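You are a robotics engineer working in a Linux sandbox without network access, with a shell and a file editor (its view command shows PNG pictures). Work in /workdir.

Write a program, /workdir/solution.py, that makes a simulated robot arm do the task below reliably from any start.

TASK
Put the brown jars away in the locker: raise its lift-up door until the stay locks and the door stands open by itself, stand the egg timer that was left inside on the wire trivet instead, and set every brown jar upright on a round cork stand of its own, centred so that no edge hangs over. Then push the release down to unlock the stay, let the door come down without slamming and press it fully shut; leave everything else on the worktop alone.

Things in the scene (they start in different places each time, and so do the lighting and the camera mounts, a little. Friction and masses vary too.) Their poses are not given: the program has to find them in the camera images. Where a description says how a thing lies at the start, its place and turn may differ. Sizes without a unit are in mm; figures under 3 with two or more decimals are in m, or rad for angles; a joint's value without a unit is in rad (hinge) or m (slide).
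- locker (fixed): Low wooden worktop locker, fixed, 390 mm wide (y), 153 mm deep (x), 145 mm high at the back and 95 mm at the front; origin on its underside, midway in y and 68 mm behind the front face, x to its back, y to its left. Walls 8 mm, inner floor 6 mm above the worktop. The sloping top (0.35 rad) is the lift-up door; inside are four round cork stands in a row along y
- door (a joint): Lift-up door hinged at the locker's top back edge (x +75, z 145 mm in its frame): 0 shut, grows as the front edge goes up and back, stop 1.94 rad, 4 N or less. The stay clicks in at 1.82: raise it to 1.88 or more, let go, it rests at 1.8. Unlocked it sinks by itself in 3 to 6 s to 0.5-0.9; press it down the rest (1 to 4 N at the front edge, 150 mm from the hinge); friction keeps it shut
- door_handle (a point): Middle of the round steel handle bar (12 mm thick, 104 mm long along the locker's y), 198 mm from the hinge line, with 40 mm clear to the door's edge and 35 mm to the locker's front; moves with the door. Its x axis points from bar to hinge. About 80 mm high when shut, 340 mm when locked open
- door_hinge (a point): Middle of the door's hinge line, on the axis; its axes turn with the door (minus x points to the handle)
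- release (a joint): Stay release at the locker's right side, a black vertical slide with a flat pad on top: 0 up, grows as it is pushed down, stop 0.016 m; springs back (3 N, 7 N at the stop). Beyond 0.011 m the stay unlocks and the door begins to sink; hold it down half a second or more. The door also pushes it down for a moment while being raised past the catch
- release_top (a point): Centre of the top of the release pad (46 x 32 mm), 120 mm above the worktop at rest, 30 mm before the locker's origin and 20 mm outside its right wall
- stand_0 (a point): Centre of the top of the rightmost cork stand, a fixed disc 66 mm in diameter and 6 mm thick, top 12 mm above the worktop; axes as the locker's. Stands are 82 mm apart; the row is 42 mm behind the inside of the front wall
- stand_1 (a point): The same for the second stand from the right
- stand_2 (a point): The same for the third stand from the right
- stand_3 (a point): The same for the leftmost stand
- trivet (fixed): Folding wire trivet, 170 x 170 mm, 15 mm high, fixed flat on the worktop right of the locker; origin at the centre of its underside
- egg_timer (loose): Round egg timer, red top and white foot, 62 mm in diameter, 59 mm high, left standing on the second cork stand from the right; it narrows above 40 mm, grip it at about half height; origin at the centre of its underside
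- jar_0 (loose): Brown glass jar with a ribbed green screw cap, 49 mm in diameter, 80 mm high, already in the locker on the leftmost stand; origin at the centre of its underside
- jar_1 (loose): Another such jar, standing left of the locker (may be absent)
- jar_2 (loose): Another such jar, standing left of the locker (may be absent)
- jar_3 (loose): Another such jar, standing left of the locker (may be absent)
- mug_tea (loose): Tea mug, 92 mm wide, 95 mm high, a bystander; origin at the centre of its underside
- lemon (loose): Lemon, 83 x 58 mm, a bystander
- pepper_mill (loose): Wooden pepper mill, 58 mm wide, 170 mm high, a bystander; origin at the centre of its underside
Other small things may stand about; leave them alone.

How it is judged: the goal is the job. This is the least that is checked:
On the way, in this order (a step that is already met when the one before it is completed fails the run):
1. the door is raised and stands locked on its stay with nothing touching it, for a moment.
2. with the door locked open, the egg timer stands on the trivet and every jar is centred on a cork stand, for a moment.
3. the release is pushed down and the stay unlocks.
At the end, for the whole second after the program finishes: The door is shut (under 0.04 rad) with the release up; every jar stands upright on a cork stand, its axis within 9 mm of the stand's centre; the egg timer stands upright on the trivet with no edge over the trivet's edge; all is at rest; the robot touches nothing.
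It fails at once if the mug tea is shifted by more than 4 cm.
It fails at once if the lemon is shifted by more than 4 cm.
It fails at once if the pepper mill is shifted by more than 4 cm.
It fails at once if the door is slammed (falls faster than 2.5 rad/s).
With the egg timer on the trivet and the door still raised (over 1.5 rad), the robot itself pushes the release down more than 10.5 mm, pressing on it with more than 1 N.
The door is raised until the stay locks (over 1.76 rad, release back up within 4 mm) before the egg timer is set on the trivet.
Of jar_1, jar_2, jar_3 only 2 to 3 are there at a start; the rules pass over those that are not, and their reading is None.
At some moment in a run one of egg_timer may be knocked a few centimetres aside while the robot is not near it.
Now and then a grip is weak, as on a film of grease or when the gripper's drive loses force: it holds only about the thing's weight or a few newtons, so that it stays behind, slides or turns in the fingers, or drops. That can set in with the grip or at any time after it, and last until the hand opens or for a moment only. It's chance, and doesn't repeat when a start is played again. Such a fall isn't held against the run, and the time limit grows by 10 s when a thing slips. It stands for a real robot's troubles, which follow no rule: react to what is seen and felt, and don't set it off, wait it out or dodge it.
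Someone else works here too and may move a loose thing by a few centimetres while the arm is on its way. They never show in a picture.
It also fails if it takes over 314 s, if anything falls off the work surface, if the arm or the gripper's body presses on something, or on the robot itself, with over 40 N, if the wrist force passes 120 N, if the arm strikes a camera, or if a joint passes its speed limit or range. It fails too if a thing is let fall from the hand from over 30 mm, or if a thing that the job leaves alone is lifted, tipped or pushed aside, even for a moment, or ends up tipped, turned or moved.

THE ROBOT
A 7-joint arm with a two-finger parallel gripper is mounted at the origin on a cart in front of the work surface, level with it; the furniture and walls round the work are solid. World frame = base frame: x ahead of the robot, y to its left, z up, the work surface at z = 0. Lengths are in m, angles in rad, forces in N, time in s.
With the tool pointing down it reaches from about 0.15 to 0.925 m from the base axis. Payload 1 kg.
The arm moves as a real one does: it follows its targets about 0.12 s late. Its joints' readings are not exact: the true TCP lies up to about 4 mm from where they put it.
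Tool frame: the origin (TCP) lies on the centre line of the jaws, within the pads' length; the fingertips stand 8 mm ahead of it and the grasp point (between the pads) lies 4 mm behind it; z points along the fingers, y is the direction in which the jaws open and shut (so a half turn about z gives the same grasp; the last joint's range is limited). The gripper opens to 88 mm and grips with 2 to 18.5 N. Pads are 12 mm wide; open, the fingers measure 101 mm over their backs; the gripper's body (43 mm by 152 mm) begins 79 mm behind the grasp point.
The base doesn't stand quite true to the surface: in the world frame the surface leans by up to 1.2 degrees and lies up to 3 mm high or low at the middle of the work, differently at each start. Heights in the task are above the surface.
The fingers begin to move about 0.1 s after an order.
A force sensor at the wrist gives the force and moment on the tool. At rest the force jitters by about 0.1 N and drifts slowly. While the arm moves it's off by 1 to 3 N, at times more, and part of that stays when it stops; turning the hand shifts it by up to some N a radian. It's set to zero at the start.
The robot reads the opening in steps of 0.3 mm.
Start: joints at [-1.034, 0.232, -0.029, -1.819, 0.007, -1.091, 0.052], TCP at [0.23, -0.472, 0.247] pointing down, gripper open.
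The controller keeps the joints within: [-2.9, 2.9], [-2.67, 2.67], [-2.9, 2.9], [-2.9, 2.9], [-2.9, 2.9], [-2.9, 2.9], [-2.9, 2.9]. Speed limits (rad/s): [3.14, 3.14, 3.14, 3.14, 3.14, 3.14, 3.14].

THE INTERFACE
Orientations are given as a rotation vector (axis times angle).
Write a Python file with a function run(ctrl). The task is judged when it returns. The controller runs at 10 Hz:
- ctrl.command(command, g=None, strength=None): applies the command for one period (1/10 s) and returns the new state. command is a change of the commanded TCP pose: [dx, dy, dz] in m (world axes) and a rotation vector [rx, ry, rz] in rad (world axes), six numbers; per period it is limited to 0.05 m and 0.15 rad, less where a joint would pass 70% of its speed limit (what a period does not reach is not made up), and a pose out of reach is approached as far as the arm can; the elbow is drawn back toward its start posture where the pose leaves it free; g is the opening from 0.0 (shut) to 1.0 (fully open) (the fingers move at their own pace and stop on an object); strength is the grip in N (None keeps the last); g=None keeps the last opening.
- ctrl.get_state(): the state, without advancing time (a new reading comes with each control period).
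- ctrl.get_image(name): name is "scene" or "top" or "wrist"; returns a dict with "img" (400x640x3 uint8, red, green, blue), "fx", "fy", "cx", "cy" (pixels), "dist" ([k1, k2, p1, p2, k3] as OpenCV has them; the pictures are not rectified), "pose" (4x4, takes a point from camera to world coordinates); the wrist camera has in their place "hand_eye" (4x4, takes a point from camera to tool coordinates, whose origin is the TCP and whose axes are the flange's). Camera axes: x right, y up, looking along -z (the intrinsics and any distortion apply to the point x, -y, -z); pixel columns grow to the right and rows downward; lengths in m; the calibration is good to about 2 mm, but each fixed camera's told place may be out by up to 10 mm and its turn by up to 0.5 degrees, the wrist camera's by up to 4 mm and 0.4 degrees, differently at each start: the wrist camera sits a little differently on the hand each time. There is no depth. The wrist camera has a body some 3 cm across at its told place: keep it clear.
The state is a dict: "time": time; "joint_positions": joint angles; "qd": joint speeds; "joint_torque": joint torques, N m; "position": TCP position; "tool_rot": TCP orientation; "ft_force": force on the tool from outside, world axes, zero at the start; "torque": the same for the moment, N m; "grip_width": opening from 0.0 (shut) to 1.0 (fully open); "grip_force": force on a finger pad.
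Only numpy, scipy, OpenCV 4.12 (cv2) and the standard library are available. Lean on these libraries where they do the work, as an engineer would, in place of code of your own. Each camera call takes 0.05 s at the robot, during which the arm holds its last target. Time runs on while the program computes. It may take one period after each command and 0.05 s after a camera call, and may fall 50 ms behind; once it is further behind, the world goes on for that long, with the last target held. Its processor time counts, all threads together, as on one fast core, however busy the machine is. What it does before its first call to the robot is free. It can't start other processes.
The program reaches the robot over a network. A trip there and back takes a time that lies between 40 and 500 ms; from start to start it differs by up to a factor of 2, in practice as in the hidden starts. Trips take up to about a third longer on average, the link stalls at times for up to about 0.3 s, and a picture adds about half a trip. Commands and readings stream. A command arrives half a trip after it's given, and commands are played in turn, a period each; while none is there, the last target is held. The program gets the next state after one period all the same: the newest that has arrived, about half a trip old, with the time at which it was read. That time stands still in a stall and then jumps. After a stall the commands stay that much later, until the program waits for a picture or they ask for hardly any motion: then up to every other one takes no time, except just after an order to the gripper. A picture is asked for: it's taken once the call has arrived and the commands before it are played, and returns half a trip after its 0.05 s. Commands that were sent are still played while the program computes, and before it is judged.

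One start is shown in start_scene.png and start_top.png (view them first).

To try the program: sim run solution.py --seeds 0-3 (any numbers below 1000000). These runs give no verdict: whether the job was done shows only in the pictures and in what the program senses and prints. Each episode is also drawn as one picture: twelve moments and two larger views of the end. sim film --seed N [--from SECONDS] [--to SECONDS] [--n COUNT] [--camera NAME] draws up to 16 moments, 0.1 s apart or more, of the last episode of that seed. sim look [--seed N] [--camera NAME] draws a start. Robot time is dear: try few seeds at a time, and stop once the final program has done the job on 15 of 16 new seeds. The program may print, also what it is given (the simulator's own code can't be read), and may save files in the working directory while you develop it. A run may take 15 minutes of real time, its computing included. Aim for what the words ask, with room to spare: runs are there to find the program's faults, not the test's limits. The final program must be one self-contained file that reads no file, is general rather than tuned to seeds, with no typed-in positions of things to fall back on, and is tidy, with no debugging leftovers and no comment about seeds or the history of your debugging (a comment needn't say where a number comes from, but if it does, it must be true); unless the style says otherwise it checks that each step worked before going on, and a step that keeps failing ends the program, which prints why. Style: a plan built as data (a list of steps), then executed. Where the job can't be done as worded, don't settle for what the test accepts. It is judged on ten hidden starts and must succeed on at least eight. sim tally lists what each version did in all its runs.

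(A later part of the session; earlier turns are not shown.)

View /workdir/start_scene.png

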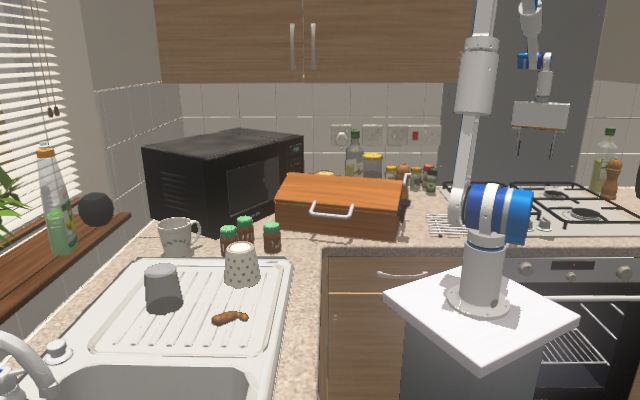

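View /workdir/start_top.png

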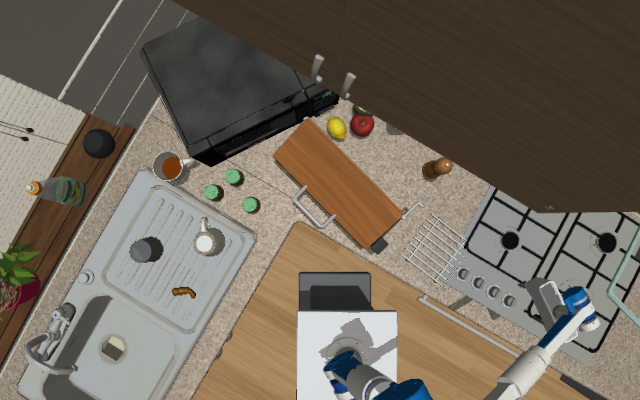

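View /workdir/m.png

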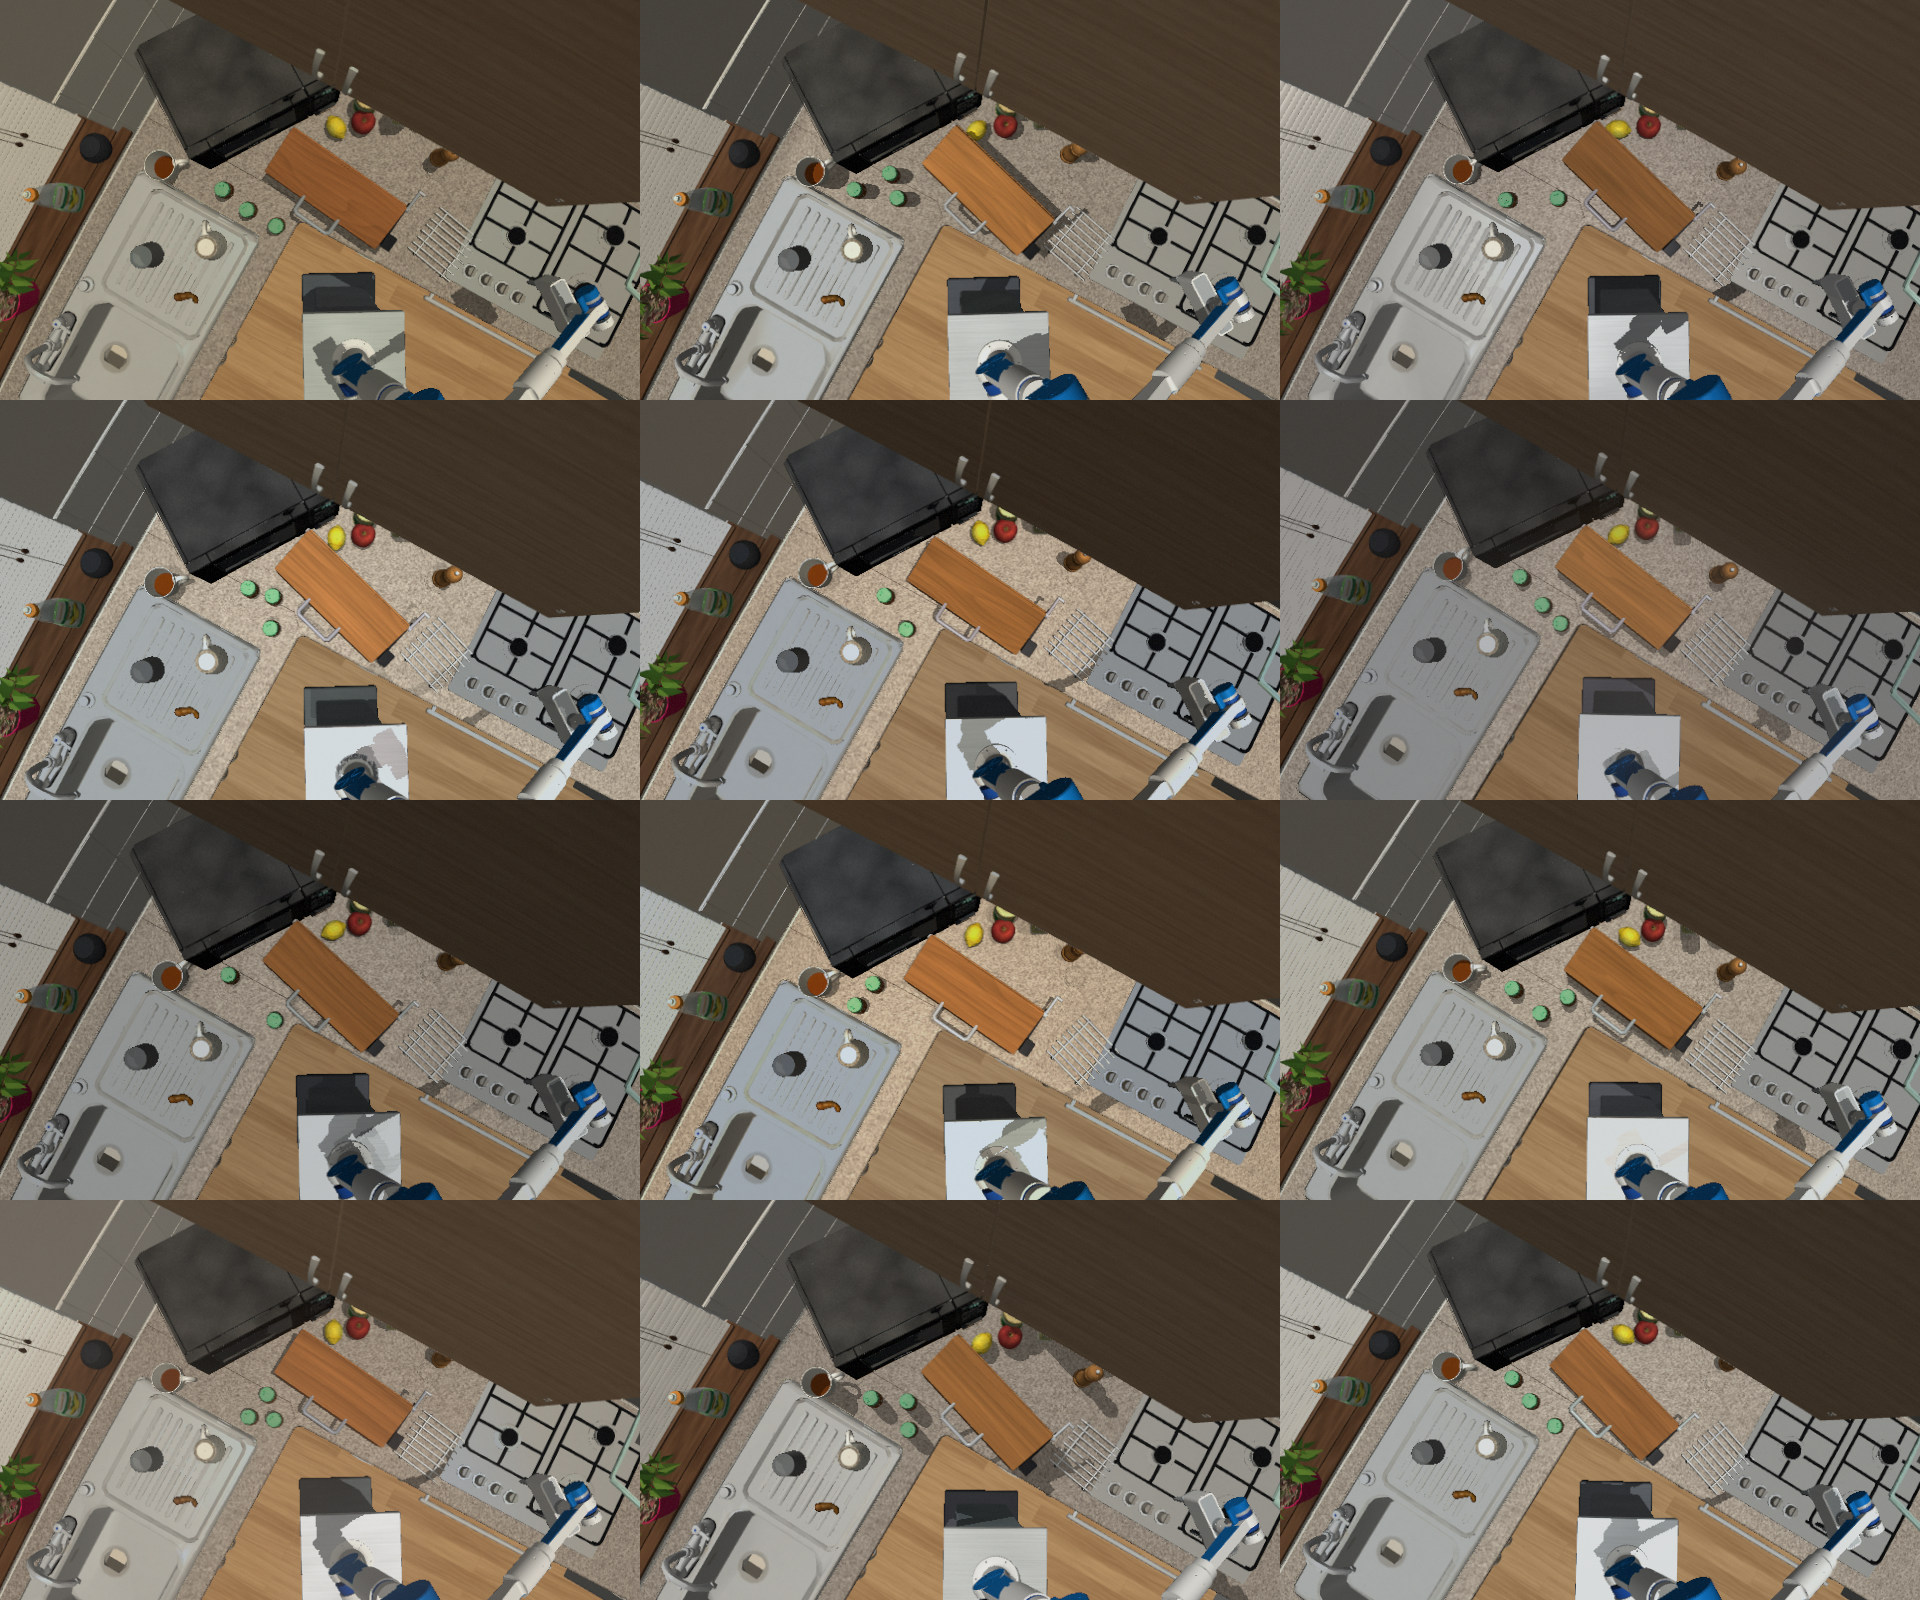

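```bash
cd /workdir; mkdir -p d; cat > p0.py <<'E'
import numpy as np,pickle,time,os
def run(ctrl):
    np.set_printoptions(precision=4,suppress=True)
    s=ctrl.get_state();print(s)
    D={'s':s}
    for n in('scene','top','wrist'):
        D[n]=ctrl.get_image(n);print(n,{k:v for k,v in D[n].items() if k!='img'},ctrl.get_state()['time'])
    k=len([f for f in os.listdir('/workdir/d') if f.startswith('s0')])
    pickle.dump(D,open(f'/workdir/d/s0_{time.time_ns()}.pkl','wb'))
E
time sim run p0.py --seeds 1; ls d
```

```text
seed 1: ran (1.77 s)
  peaks (forces smoothed over 0.04 s; joint_speed as a share of its limit): {'wrist_N': 0.01, 'joint_speed': 0.0}
  printed:
    {'time': 0.0, 'joint_positions': array([-1.0335,  0.2322, -0.0287, -1.8203,  0.0076, -1.091 ,  0.0521]), 'qd': array([-0.0012, -0.0001,  0.0015,  0.0011,  0.001 ,  0.0012,  0.0007]), 'joint_torque': array([  0.1245, -10.716 ,  -0.2309,   5.8834,  -0.1865,   0.0423,
             0.0271]), 'position': array([ 0.23  , -0.4714,  0.2458]), 'tool_rot': array([-2.6634,  1.6643,  0.0024]), 'ft_force': array([0., 0., 0.]), 'torque': array([ 0.0049, -0.0112,  0.0033]), 'grip_force': 0.0, 'grip_width': 1.0014185201997277}
    scene {'fx': 414.29602155683, 'fy': 414.29602155683, 'cx': 318.3041631970278, 'cy': 194.81772578187778, 'dist': array([-0.0344,  0.    ,  0.    ,  0.    ,  0.    ]), 'pose': array([[-0.4786,  0.2995, -0.8254, -0.5066],
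           [-0.878 , -0.1611,  0.4506,  0.7169],
           [ 0.002 ,  0.9404,  0.3401,  0.5378],
           [ 0.    ,  0.    ,  0.    ,  1.    ]])} 0.125
    top {'fx': 454.4538922364939, 'fy': 454.4538922364939, 'cx': 316.0920509650778, 'cy': 191.5035552557192, 'dist': array([-0.0966,  0.    ,  0.    ,  0.    ,  0.    ]), 'pose': array([[-0.0191,  0.9992, -0.036 ,  0.4692],
           [-0.9998, -0.0189,  0.0051,  0.1277],
           [ 0.0044,  0.0361,  0.9993,  1.4149],
           [ 0.    ,  0.    ,  0.    ,  1.    ]])} 0.2833
    wrist {'fx': 294.36901163074515, 'fy': 294.36901163074515, 'cx': 322.2246915310369, 'cy': 198.6596970264643, 'dist': array([0.0109, 0.    , 0.    , 0.    , 0.    ]), 'hand_eye': array([[-0.0004,  0.9642,  0.2652,  0.0696],
           [ 1.    ,  0.0001,  0.0011,  0.0061],
           [ 0.001 ,  0.2652, -0.9642, -0.1411],
           [ 0.    ,  0.    ,  0.    ,  1.    ]])} 0.4417
1 run
s0_1799216746845574123.pkl

real	0m5.606s
user	0m0.023s
sys	0m0.009s
```

```bash
cd /workdir; cat > u.py <<'E'
import numpy as np,cv2,pickle,glob
from scipy.spatial.transform import Rotation as Rot
np.set_printoptions(precision=4,suppress=True,linewidth=160)
def K(c): return np.array([[c['fx'],0,c['cx']],[0,c['fy'],c['cy']],[0,0,1]])
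def ray(c,uv):
    n=cv2.undistortPoints(np.array([[uv]],float),K(c),c['dist'])[0,0]
    d=c['pose'][:3,:3]@[n[0],-n[1],-1];return c['pose'][:3,3],d/np.linalg.norm(d)
def atz(c,uv,z):
    o,d=ray(c,uv);return o+d*(z-o[2])/d[2]
def tri(*a):
    A=np.zeros((3,3));b=np.zeros(3)
    for c,uv in a:
        o,d=ray(c,uv);M=np.eye(3)-np.outer(d,d);A+=M;b+=M@o
    return np.linalg.solve(A,b)
def proj(c,P):
    p=(np.reshape(P,(-1,3))-c['pose'][:3,3])@c['pose'][:3,:3]*[1,-1,-1]
    return cv2.projectPoints(p,np.zeros(3),np.zeros(3),K(c),c['dist'])[0][:,0]
E
python -c "
from u import *
D=pickle.load(open(glob.glob('d/s0*')[0],'rb'))
cv2.imwrite('m.png',np.vstack([cv2.resize(D[n]['img'][:,:,::-1],None,fx=2.5,fy=2.5,interpolation=cv2.INTER_CUBIC) for n in('scene','top')]))"
```

View /workdir/m.png

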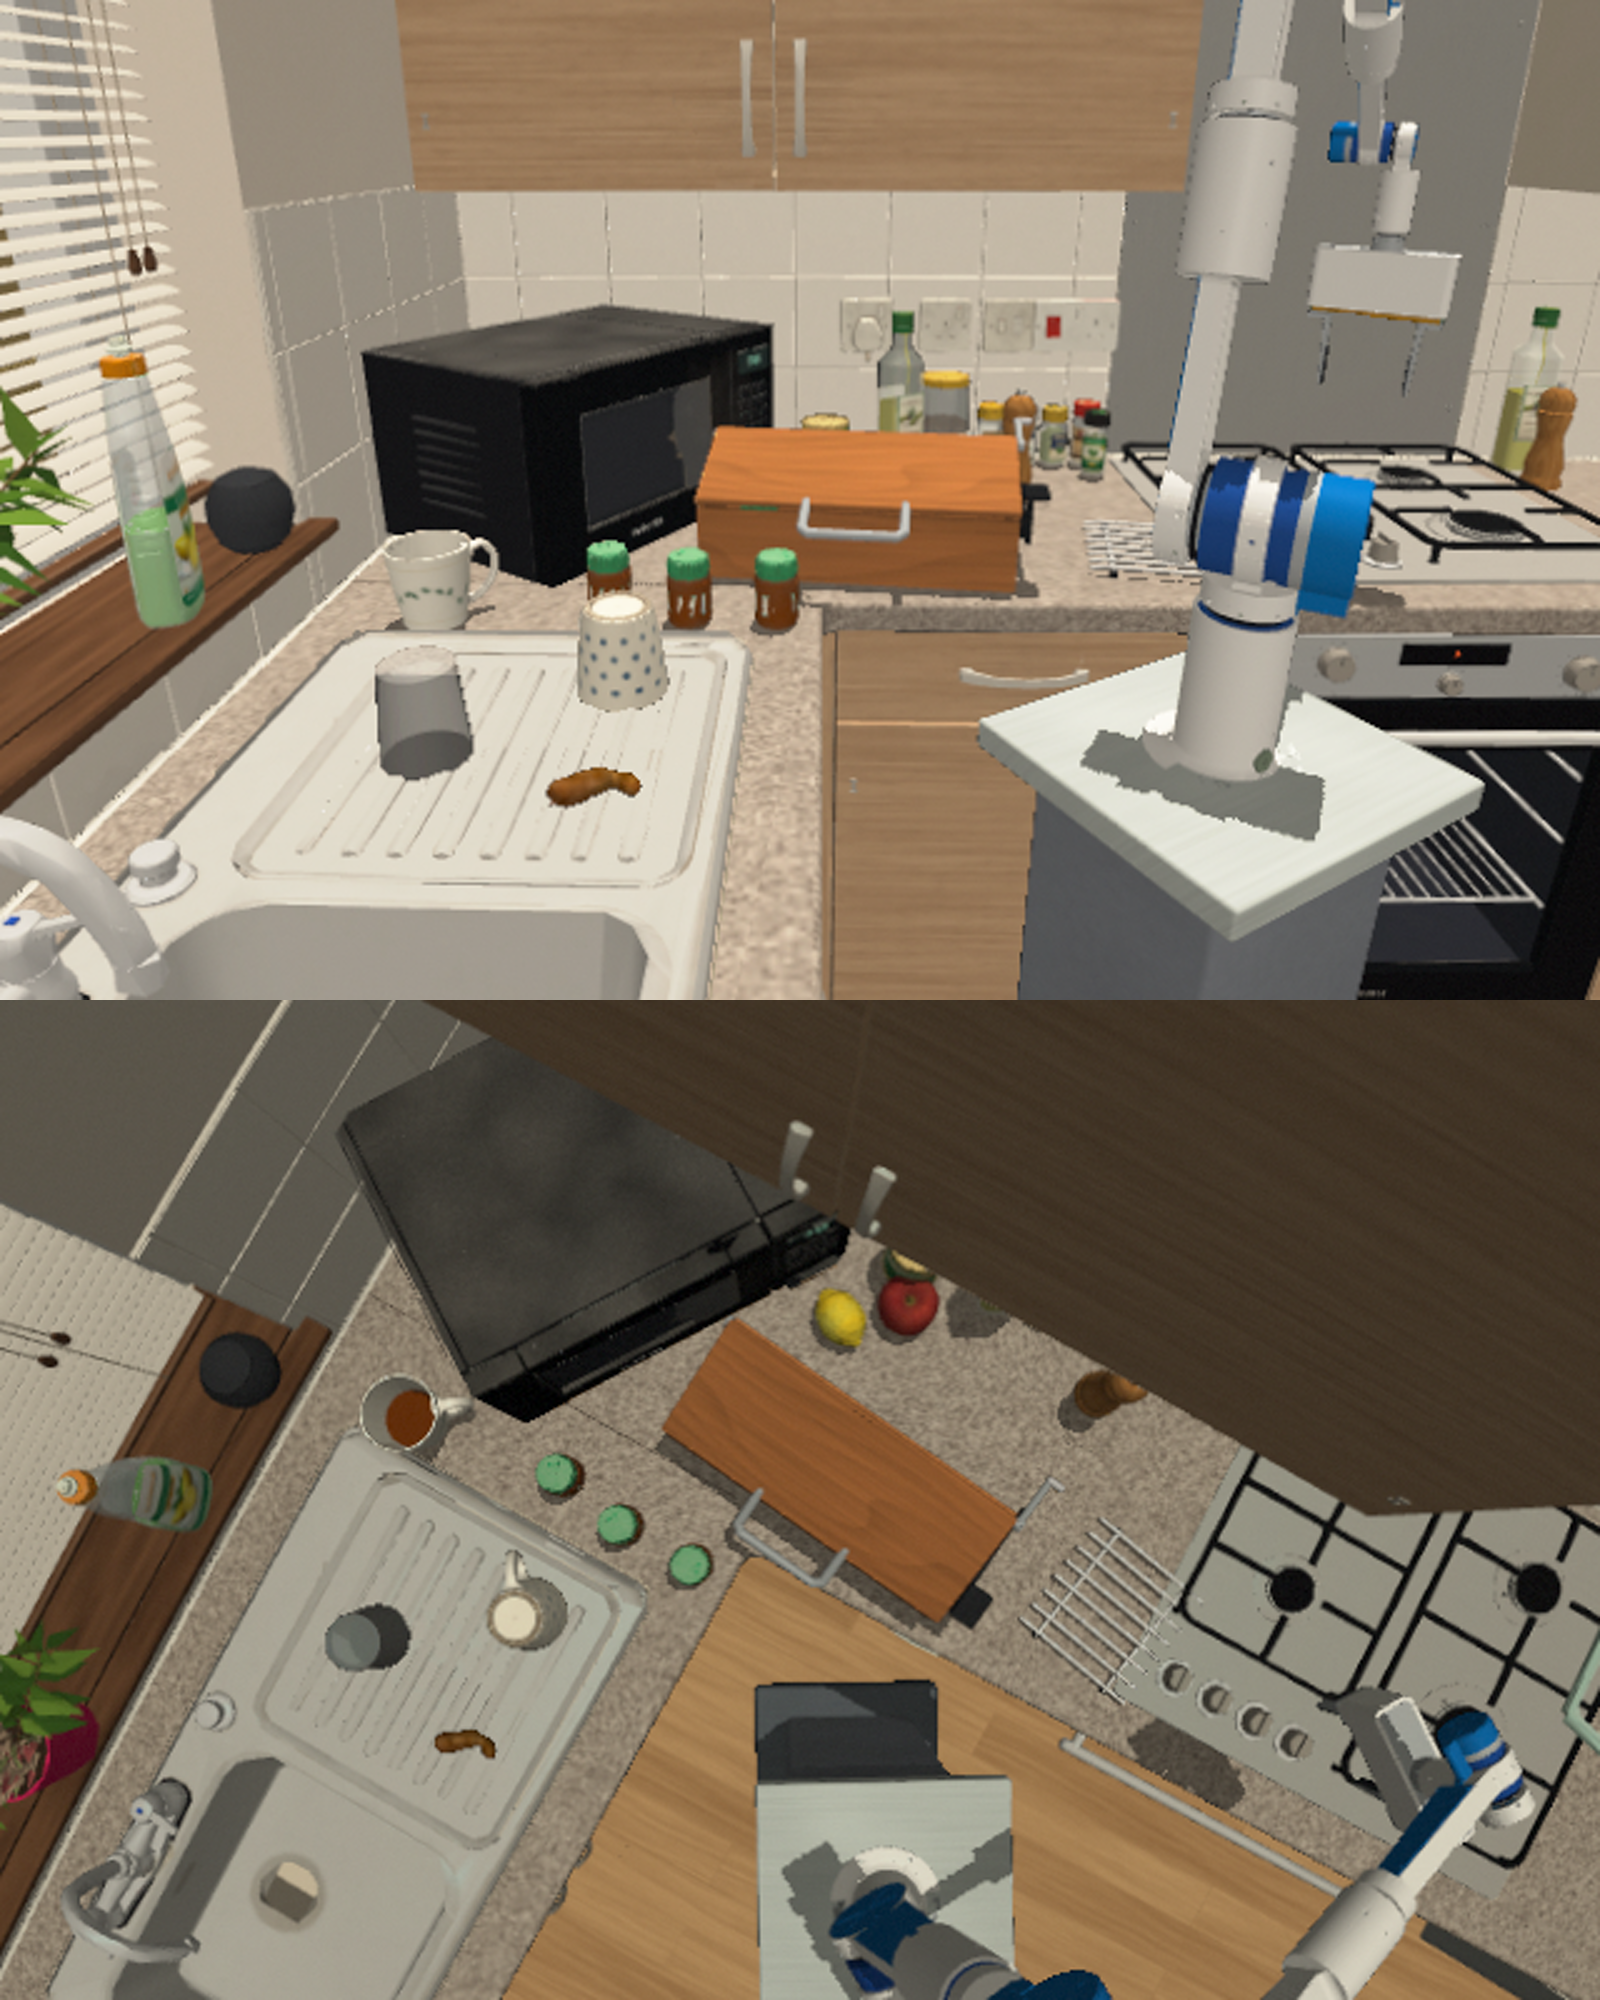

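```bash
cd /workdir; python -c "
from u import *
D=pickle.load(open(glob.glob('d/s0*')[0],'rb'))
S,T=D['scene'],D['top']
def t(n,a,b): print(n,tri((S,(np.array(a)+.5)/2.5-.5),(T,(np.array(b)-[0,1000]+.5)/2.5-.5)))
t('cup mid',(775,190),(835,1215))
t('cup right',(1185,190),(1365,1514))
t('cup handle',(800,155),(868,1230))
t('mw top front',(523,385),(472,1388))
t('mw bot front',(552,585),(527,1420))
t('mw top right',(772,325),(830,1215))
t('mw top left',(364,353),(340,1125))
t('door FL',(697,497),(665,1428))
t('door BL',(716,427),(735,1320))
t('door BR',(1017,435),(1016,1523))
t('door FR',(1021,508),(940,1620))
t('handle',(853,535),(779,1558))
t('rel',(1036,490),(972,1605))
t('jar',(608,548),(556,1474))
t('jar',(688,555),(617,1525))
t('jar',(777,556),(689,1565))
t('dotmug',(620,607),(514,1617))
t('mug',(427,540),(397,1415))
t('wrist',(1400,140),(1500,1780))
for p in [(1020,1618),(1103,1520),(1190,1595),(1118,1700)]:print(atz(T,(np.array(p)-[0,1000]+.5)/2.5-.5,.015))
"
```

```text
cup mid [0.731  0.0775 0.4456]
cup right [ 0.4631 -0.3801  0.4487]
cup handle [0.7064 0.0533 0.4895]
mw top front [0.6118 0.4495 0.2562]
mw bot front [0.5984 0.4433 0.0182]
mw top right [0.7777 0.0672 0.2606]
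mw top left [0.8943 0.5869 0.2541]
door FL [0.578  0.2638 0.1032]
door BL [0.6956 0.1812 0.1484]
door BR [ 0.461  -0.1286  0.1558]
door FR [ 0.3512 -0.0474  0.1087]
handle [0.425  0.1358 0.0841]
rel [ 0.3683 -0.0833  0.1192]
jar [0.5279 0.3948 0.0822]
jar [0.4666 0.3239 0.0824]
jar [0.4179 0.2397 0.0824]
dotmug [0.3606 0.4419 0.0938]
mug [0.5997 0.5768 0.1019]
wrist [ 0.2382 -0.462   0.5151]
[ 0.3432 -0.159   0.015 ]
[ 0.462 -0.266  0.015]
[ 0.3662 -0.3741  0.015 ]
[ 0.2383 -0.2798  0.015 ]
```

```bash
cd /workdir; cat > p1.py <<'E'
import numpy as np,pickle,time,os
from scipy.spatial.transform import Rotation as Rot
np.set_printoptions(precision=4,suppress=True,linewidth=160)
def ori(yaw,tilt): return Rot.from_rotvec(tilt)*Rot.from_euler('xz',[np.pi,yaw])
def run(ctrl):
    s=ctrl.get_state();log=[];pics=[]
    cur=dict(p=s['position'].copy(),R=Rot.from_rotvec(s['tool_rot']),t=np.zeros(3))
    x=cur['R'].apply([1,0,0]);cur['y']=np.arctan2(x[1],x[0])
    def cmd(d,g=None):
        s=ctrl.command(d,g);log.append((cur['p'].copy(),s));return s
    def move(p,yaw,tilt=(0,0,0),g=None):
        p=np.array(p);yaw=np.radians(yaw);tilt=np.array(tilt,float);p0,y0,t0=cur['p'],cur['y'],cur['t']
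        n=int(max(np.linalg.norm(p-p0)/.02,abs(yaw-y0)/.08,np.linalg.norm(tilt-t0)/.05,3))+1
        for k in range(1,n+1):
            u=.5-.5*np.cos(np.pi*k/n);q=p0+(p-p0)*u;R=ori(y0+(yaw-y0)*u,t0+(tilt-t0)*u)
            d=np.r_[q-cur['p'],(R*cur['R'].inv()).as_rotvec()];cur['p']=q;cur['R']=R;cmd(d,g)
        cur['y']=yaw;cur['t']=tilt
        for k in range(9):s=cmd(np.zeros(6))
        print(round(s['time'],1),p,s['position']-p,(Rot.from_rotvec(s['tool_rot'])*R.inv()).as_rotvec(),s['joint_positions'],s['ft_force'])
        snap()
    def snap():
        w=ctrl.get_image('wrist');s=cmd(np.zeros(6));pics.append((w,s,ctrl.get_image('scene')))
    snap()
    move([.33,-.25,.22],-20)
    move([.33,-.25,.2],100)
    move([.48,.10,.26],143)
    move([.43,.14,.22],143,g=0.5)
    move([.46,.11,.26],53,g=0)
    yl=np.array([.604,.797,0])
    move([.39,.16,.2],53,-.8*yl,g=1)
    move([.39,.16,.16],53,-1.05*yl)
    move([.46,.30,.2],150)
    move([.46,.30,.2],190)
    move([.44,.28,.2],90,[.2,-.2,0])
    pickle.dump((log,pics),open('/workdir/d/e1.pkl','wb'))
E
time sim run p1.py --seeds 1; python -c "
from u import *
log,pics=pickle.load(open('d/e1.pkl','rb'))
im=[p[0]['img'][:,:,::-1] for p in pics]+[pics[7][2]['img'][:,:,::-1]]
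cv2.imwrite('m.png',np.vstack([np.hstack(im[i:i+3]) for i in range(0,12,3)]))"
```

View /workdir/m.png

```text
seed 1: ran (31.02 s)
  peaks (forces smoothed over 0.04 s; joint_speed as a share of its limit): {'wrist_N': 0.74, 'joint_speed': 0.7}
  printed:
    2.6 [ 0.33 -0.25  0.22] [ 0.0001 -0.0004  0.0007] [-0.0006 -0.0016  0.    ] [-0.6593  0.0438  0.0883 -2.1047 -0.0042 -0.9916 -0.2197] [0.2581 0.7488 0.0351]
    6.6 [ 0.33 -0.25  0.2 ] [-0.0002 -0.0002  0.0004] [0.0023 0.001  0.0001] [-0.5778  0.0813  0.0031 -2.1179  0.0014 -0.9444 -2.3209] [-0.9046  1.6392 -0.0287]
    9.9 [0.48 0.1  0.26] [ 0.0002 -0.0005  0.0007] [0.0011 0.0015 0.0001] [ 0.091   0.1298  0.196  -1.9073 -0.0266 -1.1082 -2.1986] [-1.433   1.2012  0.0611]
    11.7 [0.43 0.14 0.22] [ 0.0001 -0.0006  0.0008] [ 0.0011  0.0014 -0.0002] [ 0.2738  0.1104  0.1169 -2.03   -0.0134 -1.0028 -2.0985] [-1.0637  0.9211  0.0261]
    15.0 [0.46 0.11 0.26] [ 0.0006 -0.0004  0.0005] [ 0.0013 -0.0009 -0.0001] [ 0.3739  0.1331 -0.0827 -1.9072  0.0134 -1.1006 -0.639 ] [-0.0713  1.5414 -0.0316]
    18.0 [0.39 0.16 0.2 ] [ 0.0001 -0.0006  0.0007] [ 0.0008 -0.0009  0.0013] [ 0.9203  0.1276 -0.0017 -2.3802 -1.0525 -0.9716  0.77  ] [-0.4149  1.8298 -0.2049]
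    20.0 [0.39 0.16 0.16] [-0.     -0.0009  0.0007] [ 0.0001 -0.0004  0.0015] [ 1.0921  0.3591 -0.0905 -2.4406 -1.2901 -1.0819  1.1757] [-0.5752  1.8394 -0.3934]
    23.5 [0.46 0.3  0.2 ] [-0.0008 -0.0024  0.0001] [ 0.0021 -0.012  -0.0218] [ 0.5366  0.2916  0.1195 -1.8527 -0.0478 -0.9891 -1.9192] [-1.2502  1.0825  0.2831]
    25.7 [0.46 0.3  0.2 ] [-0.0009 -0.0025  0.0008] [ 0.0099 -0.0089 -0.0218] [ 0.5252  0.2887  0.1281 -1.8539 -0.0407 -0.9885 -2.6242] [-1.1961  0.5208 -0.1581]
    29.2 [0.44 0.28 0.2 ] [-0.0007 -0.0025  0.0001] [-0.0046 -0.0031 -0.0245] [ 0.7376  0.1703 -0.1497 -2.0444  0.1094 -0.6525 -1.0312] [-0.6208  1.7201 -0.0466]
seed 1 drawn, picture: /workdir/pics/film_2_1.png
1 run

real	0m53.266s
user	0m0.041s
sys	0m0.016s
```

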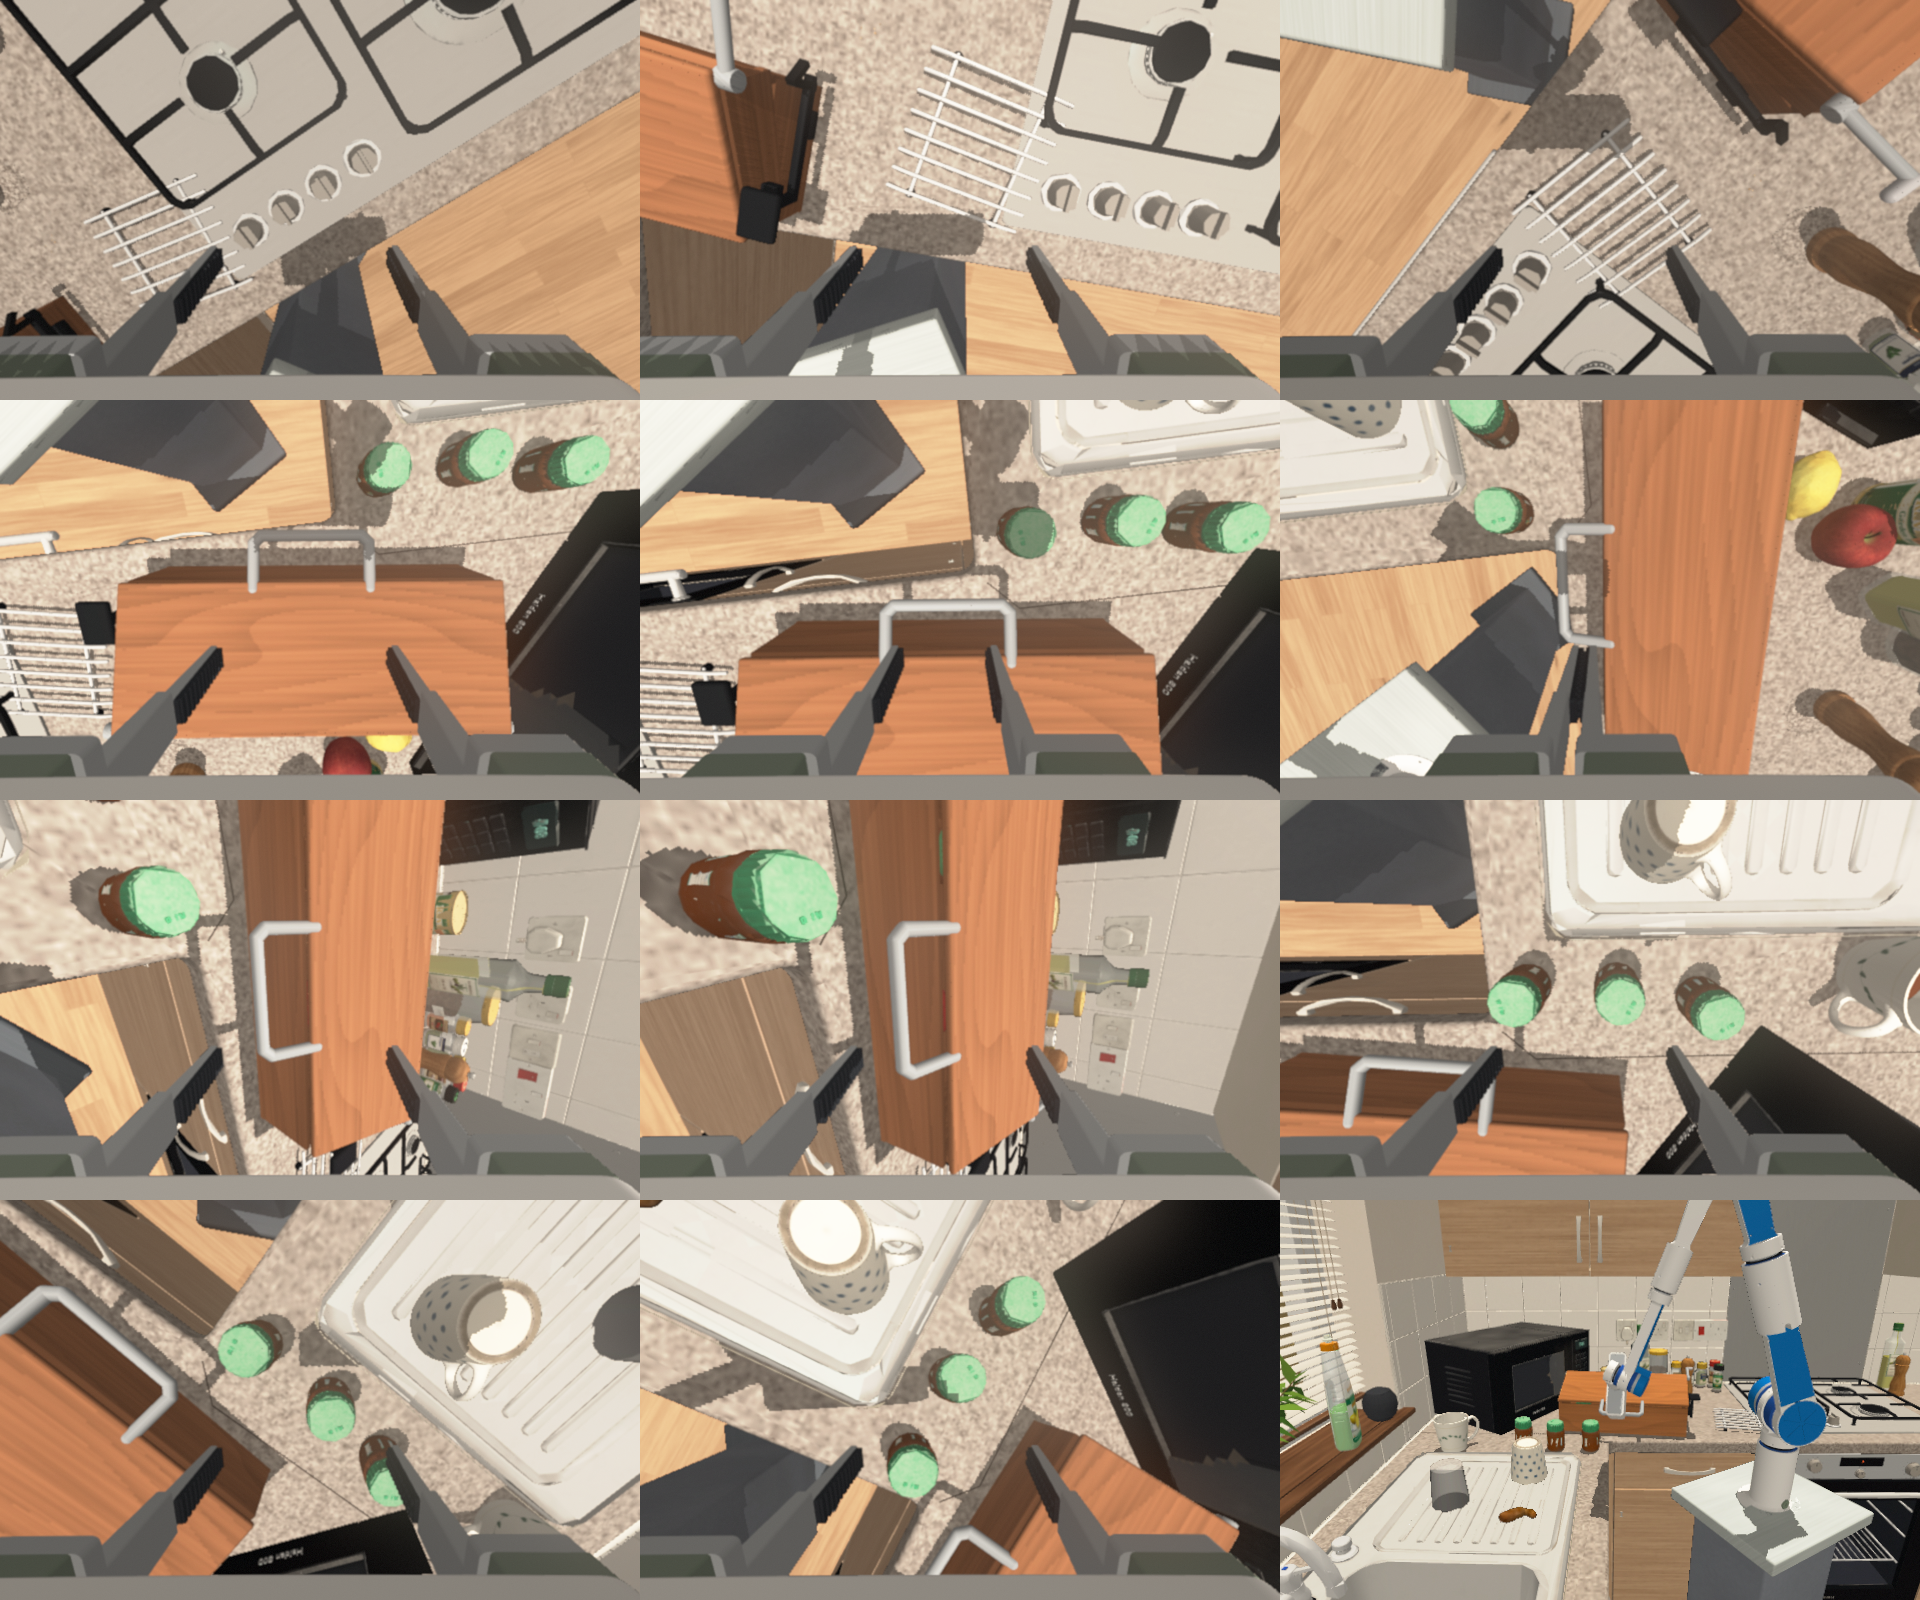

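```bash
cd /workdir; cat > k.py <<'E'
from u import *
from scipy.optimize import least_squares
log,pics=pickle.load(open('d/e1.pkl','rb'))
Q=np.array([s['joint_positions'] for _,s in log]);P=np.array([s['position'] for _,s in log]);R=Rot.from_rotvec([s['tool_rot'] for _,s in log])
import itertools
best=[]
for sg in itertools.product([1,-1],repeat=7):
    r=Rot.identity(len(Q))
    for i in range(7): r=r*Rot.from_euler('zy'[i%2],sg[i]*Q[:,i])
    e=r.inv()*R;m=e.mean();best.append(((e*m.inv()).magnitude().max(),sg,m.as_rotvec()))
best.sort(key=lambda b:b[0]);print(best[:2]);sg=best[0][1]
r=Rot.identity(len(Q));A=[r.as_matrix()]
for i in range(7): r=r*Rot.from_euler('zy'[i%2],sg[i]*Q[:,i]);A.append(r.as_matrix())
B=np.stack([A[i][:,:,2] for i in(0,2,4,6)],-1).reshape(-1,4)
x=np.linalg.lstsq(B,P.ravel())[0];print(x,np.abs(B@x-P.ravel()).max())
B=np.concatenate([A[i] for i in(0,2,4,6)],-1).reshape(-1,12)
x=np.linalg.lstsq(B,P.ravel())[0];print(x,np.abs(B@x-P.ravel()).max())
for c,s in log[:30]:print(s['time'],c,s['position'],np.abs(s['qd']).max(),s['ft_force'])
print([p[1]['grip_width'] for p in pics],[p[0]['hand_eye'] for p in pics[:1]])
print([(round(s['time'],2),round(s['grip_width'],2)) for c,s in log[85:135]])
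E
python k.py; python -c "
from u import *
log,pics=pickle.load(open('d/e1.pkl','rb'))
cv2.imwrite('m.png',np.vstack([cv2.resize(pics[n][0]['img'][:,:,::-1],None,fx=2.5,fy=2.5,interpolation=cv2.INTER_CUBIC) for n in(1,3)]))"
```

View /workdir/m.png

```text
[(np.float64(1.0916190482558573e-15), (1, 1, 1, -1, 1, -1, 1), array([ 0.    , -0.    ,  3.1416])), (np.float64(0.48694771749430643), (1, 1, -1, -1, 1, -1, 1), array([ 0.0084, -0.035 ,  3.0612]))]
[0.1784 0.5879 0.4523 0.2955] 0.04281551133962036
[-0.     -0.      0.2298 -0.      0.0644  0.5207  0.     -0.0603  0.4585 -0.     -0.0351  0.2787] 1.0824674490095276e-15
0.225 [ 0.23   -0.4714  0.2458] [ 0.23   -0.4714  0.2458] 0.0014549444751298009 [-0.0384 -0.0792 -0.1144]
0.4833 [ 0.2314 -0.4682  0.2454] [ 0.23   -0.4714  0.2458] 0.0017014036988368618 [ 0.0281 -0.0848 -0.0263]
0.5833 [ 0.2357 -0.4587  0.2443] [ 0.2301 -0.4713  0.2457] 0.04865332508545299 [0.0809 0.2541 0.1105]
0.6833 [ 0.2426 -0.4436  0.2425] [ 0.2314 -0.4673  0.2452] 0.13779161509457594 [-0.0722  0.1706 -0.5235]
0.7833 [ 0.2516 -0.4236  0.2402] [ 0.2363 -0.4568  0.2442] 0.2352908524325576 [ 0.0231 -0.1231 -0.6463]
0.8833 [ 0.2623 -0.4     0.2375] [ 0.244  -0.4408  0.2426] 0.3089711156798253 [-0.4211 -0.1209  0.0034]
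0.9833 [ 0.274  -0.374   0.2344] [ 0.2535 -0.4204  0.2404] 0.35683007419201784 [ 0.5552 -0.3286 -0.0154]
1.075 [ 0.286  -0.3474  0.2313] [ 0.2634 -0.3988  0.238 ] 0.37226965275106116 [-0.8756  0.5855  0.5287]
1.1833 [ 0.2977 -0.3214  0.2283] [ 0.276  -0.371   0.2349] 0.36128378992724464 [-0.9955 -0.0444 -0.634 ]
1.2833 [ 0.3084 -0.2978  0.2256] [ 0.2879 -0.3446  0.2319] 0.37432143200786655 [0.6729 0.9024 0.3803]
1.3833 [ 0.3174 -0.2778  0.2232] [ 0.2992 -0.3192  0.2289] 0.37421525996662003 [1.3361 1.0774 0.5932]
1.4833 [ 0.3243 -0.2627  0.2215] [ 0.3095 -0.2962  0.2263] 0.3499085553533099 [0.9028 1.0419 0.4496]
1.5833 [ 0.3285 -0.2532  0.2204] [ 0.3179 -0.277   0.2241] 0.30436199978845174 [ 0.0397  1.5598 -0.8649]
1.6833 [ 0.33 -0.25  0.22] [ 0.3244 -0.2627  0.2224] 0.23863279718121422 [ 0.1297  0.8279 -0.002 ]
1.7833 [ 0.33 -0.25  0.22] [ 0.3283 -0.2543  0.2214] 0.15429569236131352 [-0.1711  0.9238  0.2041]
1.8833 [ 0.33 -0.25  0.22] [ 0.3307 -0.2504  0.221 ] 0.09833074405159774 [0.2034 1.0471 0.3726]
1.9833 [ 0.33 -0.25  0.22] [ 0.3304 -0.25    0.221 ] 0.09098086693013382 [0.3283 0.6079 0.1249]
2.0833 [ 0.33 -0.25  0.22] [ 0.3297 -0.25    0.2209] 0.0851765760348605 [0.5942 0.81   0.0441]
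2.1833 [ 0.33 -0.25  0.22] [ 0.3294 -0.25    0.2206] 0.07653154730766906 [ 0.3632  0.7458 -0.2071]
2.2833 [ 0.33 -0.25  0.22] [ 0.3297 -0.2502  0.2206] 0.07296853990463832 [0.6107 0.6684 0.0726]
2.3833 [ 0.33 -0.25  0.22] [ 0.3299 -0.2504  0.2207] 0.06978349788765581 [ 0.4814  0.6024 -0.0499]
2.4833 [ 0.33 -0.25  0.22] [ 0.33   -0.2504  0.2207] 0.06567919344156177 [ 0.3176  0.8135 -0.1985]
2.5833 [ 0.33 -0.25  0.22] [ 0.3301 -0.2504  0.2207] 0.06409872454330937 [0.2581 0.7488 0.0351]
2.85 [ 0.33 -0.25  0.22] [ 0.3302 -0.2504  0.2207] 0.008234082528206003 [0.4652 0.7063 0.0546]
3.1167 [ 0.33   -0.25    0.2199] [ 0.3302 -0.2505  0.2207] 0.0064006979819392195 [ 0.407   0.7089 -0.0012]
3.2083 [ 0.33   -0.25    0.2197] [ 0.3302 -0.2504  0.2207] 0.04521817604956269 [ 0.6031  0.6605 -0.4254]
3.3167 [ 0.33   -0.25    0.2194] [ 0.3301 -0.2505  0.2206] 0.1639583949128453 [ 0.1439  0.7896 -0.119 ]
3.4167 [ 0.33   -0.25    0.2189] [ 0.3301 -0.2505  0.2204] 0.2953304165184907 [0.7662 0.8502 0.3767]
3.5167 [ 0.33   -0.25    0.2184] [ 0.3302 -0.2505  0.22  ] 0.4262422646967012 [-0.3031  0.7035  0.0179]
3.6167 [ 0.33   -0.25    0.2177] [ 0.3302 -0.2505  0.2196] 0.5535124565956542 [ 0.6502  0.6813 -0.5349]
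[1.0014185201997277, 1.0014185201997277, 1.0014185201997277, 1.0014185201997277, 0.4988197911938266, 0.003778937812074444, 1.0014185201997277, 1.0014185201997277, 1.0014185201997277, 1.0014185201997277, 1.0014185201997277] [array([[-0.0004,  0.9642,  0.2652,  0.0696],
       [ 1.    ,  0.0001,  0.0011,  0.0061],
       [ 0.001 ,  0.2652, -0.9642, -0.1411],
       [ 0.    ,  0.    ,  0.    ,  1.    ]])]
[(9.55, 1.0), (9.65, 1.0), (9.75, 1.0), (9.85, 1.0), (9.95, 1.0), (10.21, 1.0), (10.47, 1.0), (10.57, 0.99), (10.68, 0.82), (10.78, 0.61), (10.88, 0.51), (10.97, 0.5), (11.07, 0.5), (11.18, 0.5), (11.28, 0.5), (11.38, 0.5), (11.47, 0.5), (11.57, 0.5), (11.68, 0.5), (11.94, 0.5), (12.2, 0.5), (12.3, 0.48), (12.4, 0.32), (12.5, 0.11), (12.6, 0.02), (12.7, 0.0), (12.8, 0.0), (12.9, 0.0), (13.0, 0.0), (13.09, 0.0), (13.2, 0.0), (13.3, 0.0), (13.4, 0.0), (13.49, 0.0), (13.6, 0.0), (13.7, 0.0), (13.8, 0.0), (13.9, 0.0), (14.0, 0.0), (14.1, 0.0), (14.2, 0.0), (14.3, 0.0), (14.4, 0.0), (14.5, 0.0), (14.6, 0.0), (14.7, 0.0), (14.8, 0.0), (14.9, 0.0), (15.0, 0.0), (15.27, 0.0)]
```

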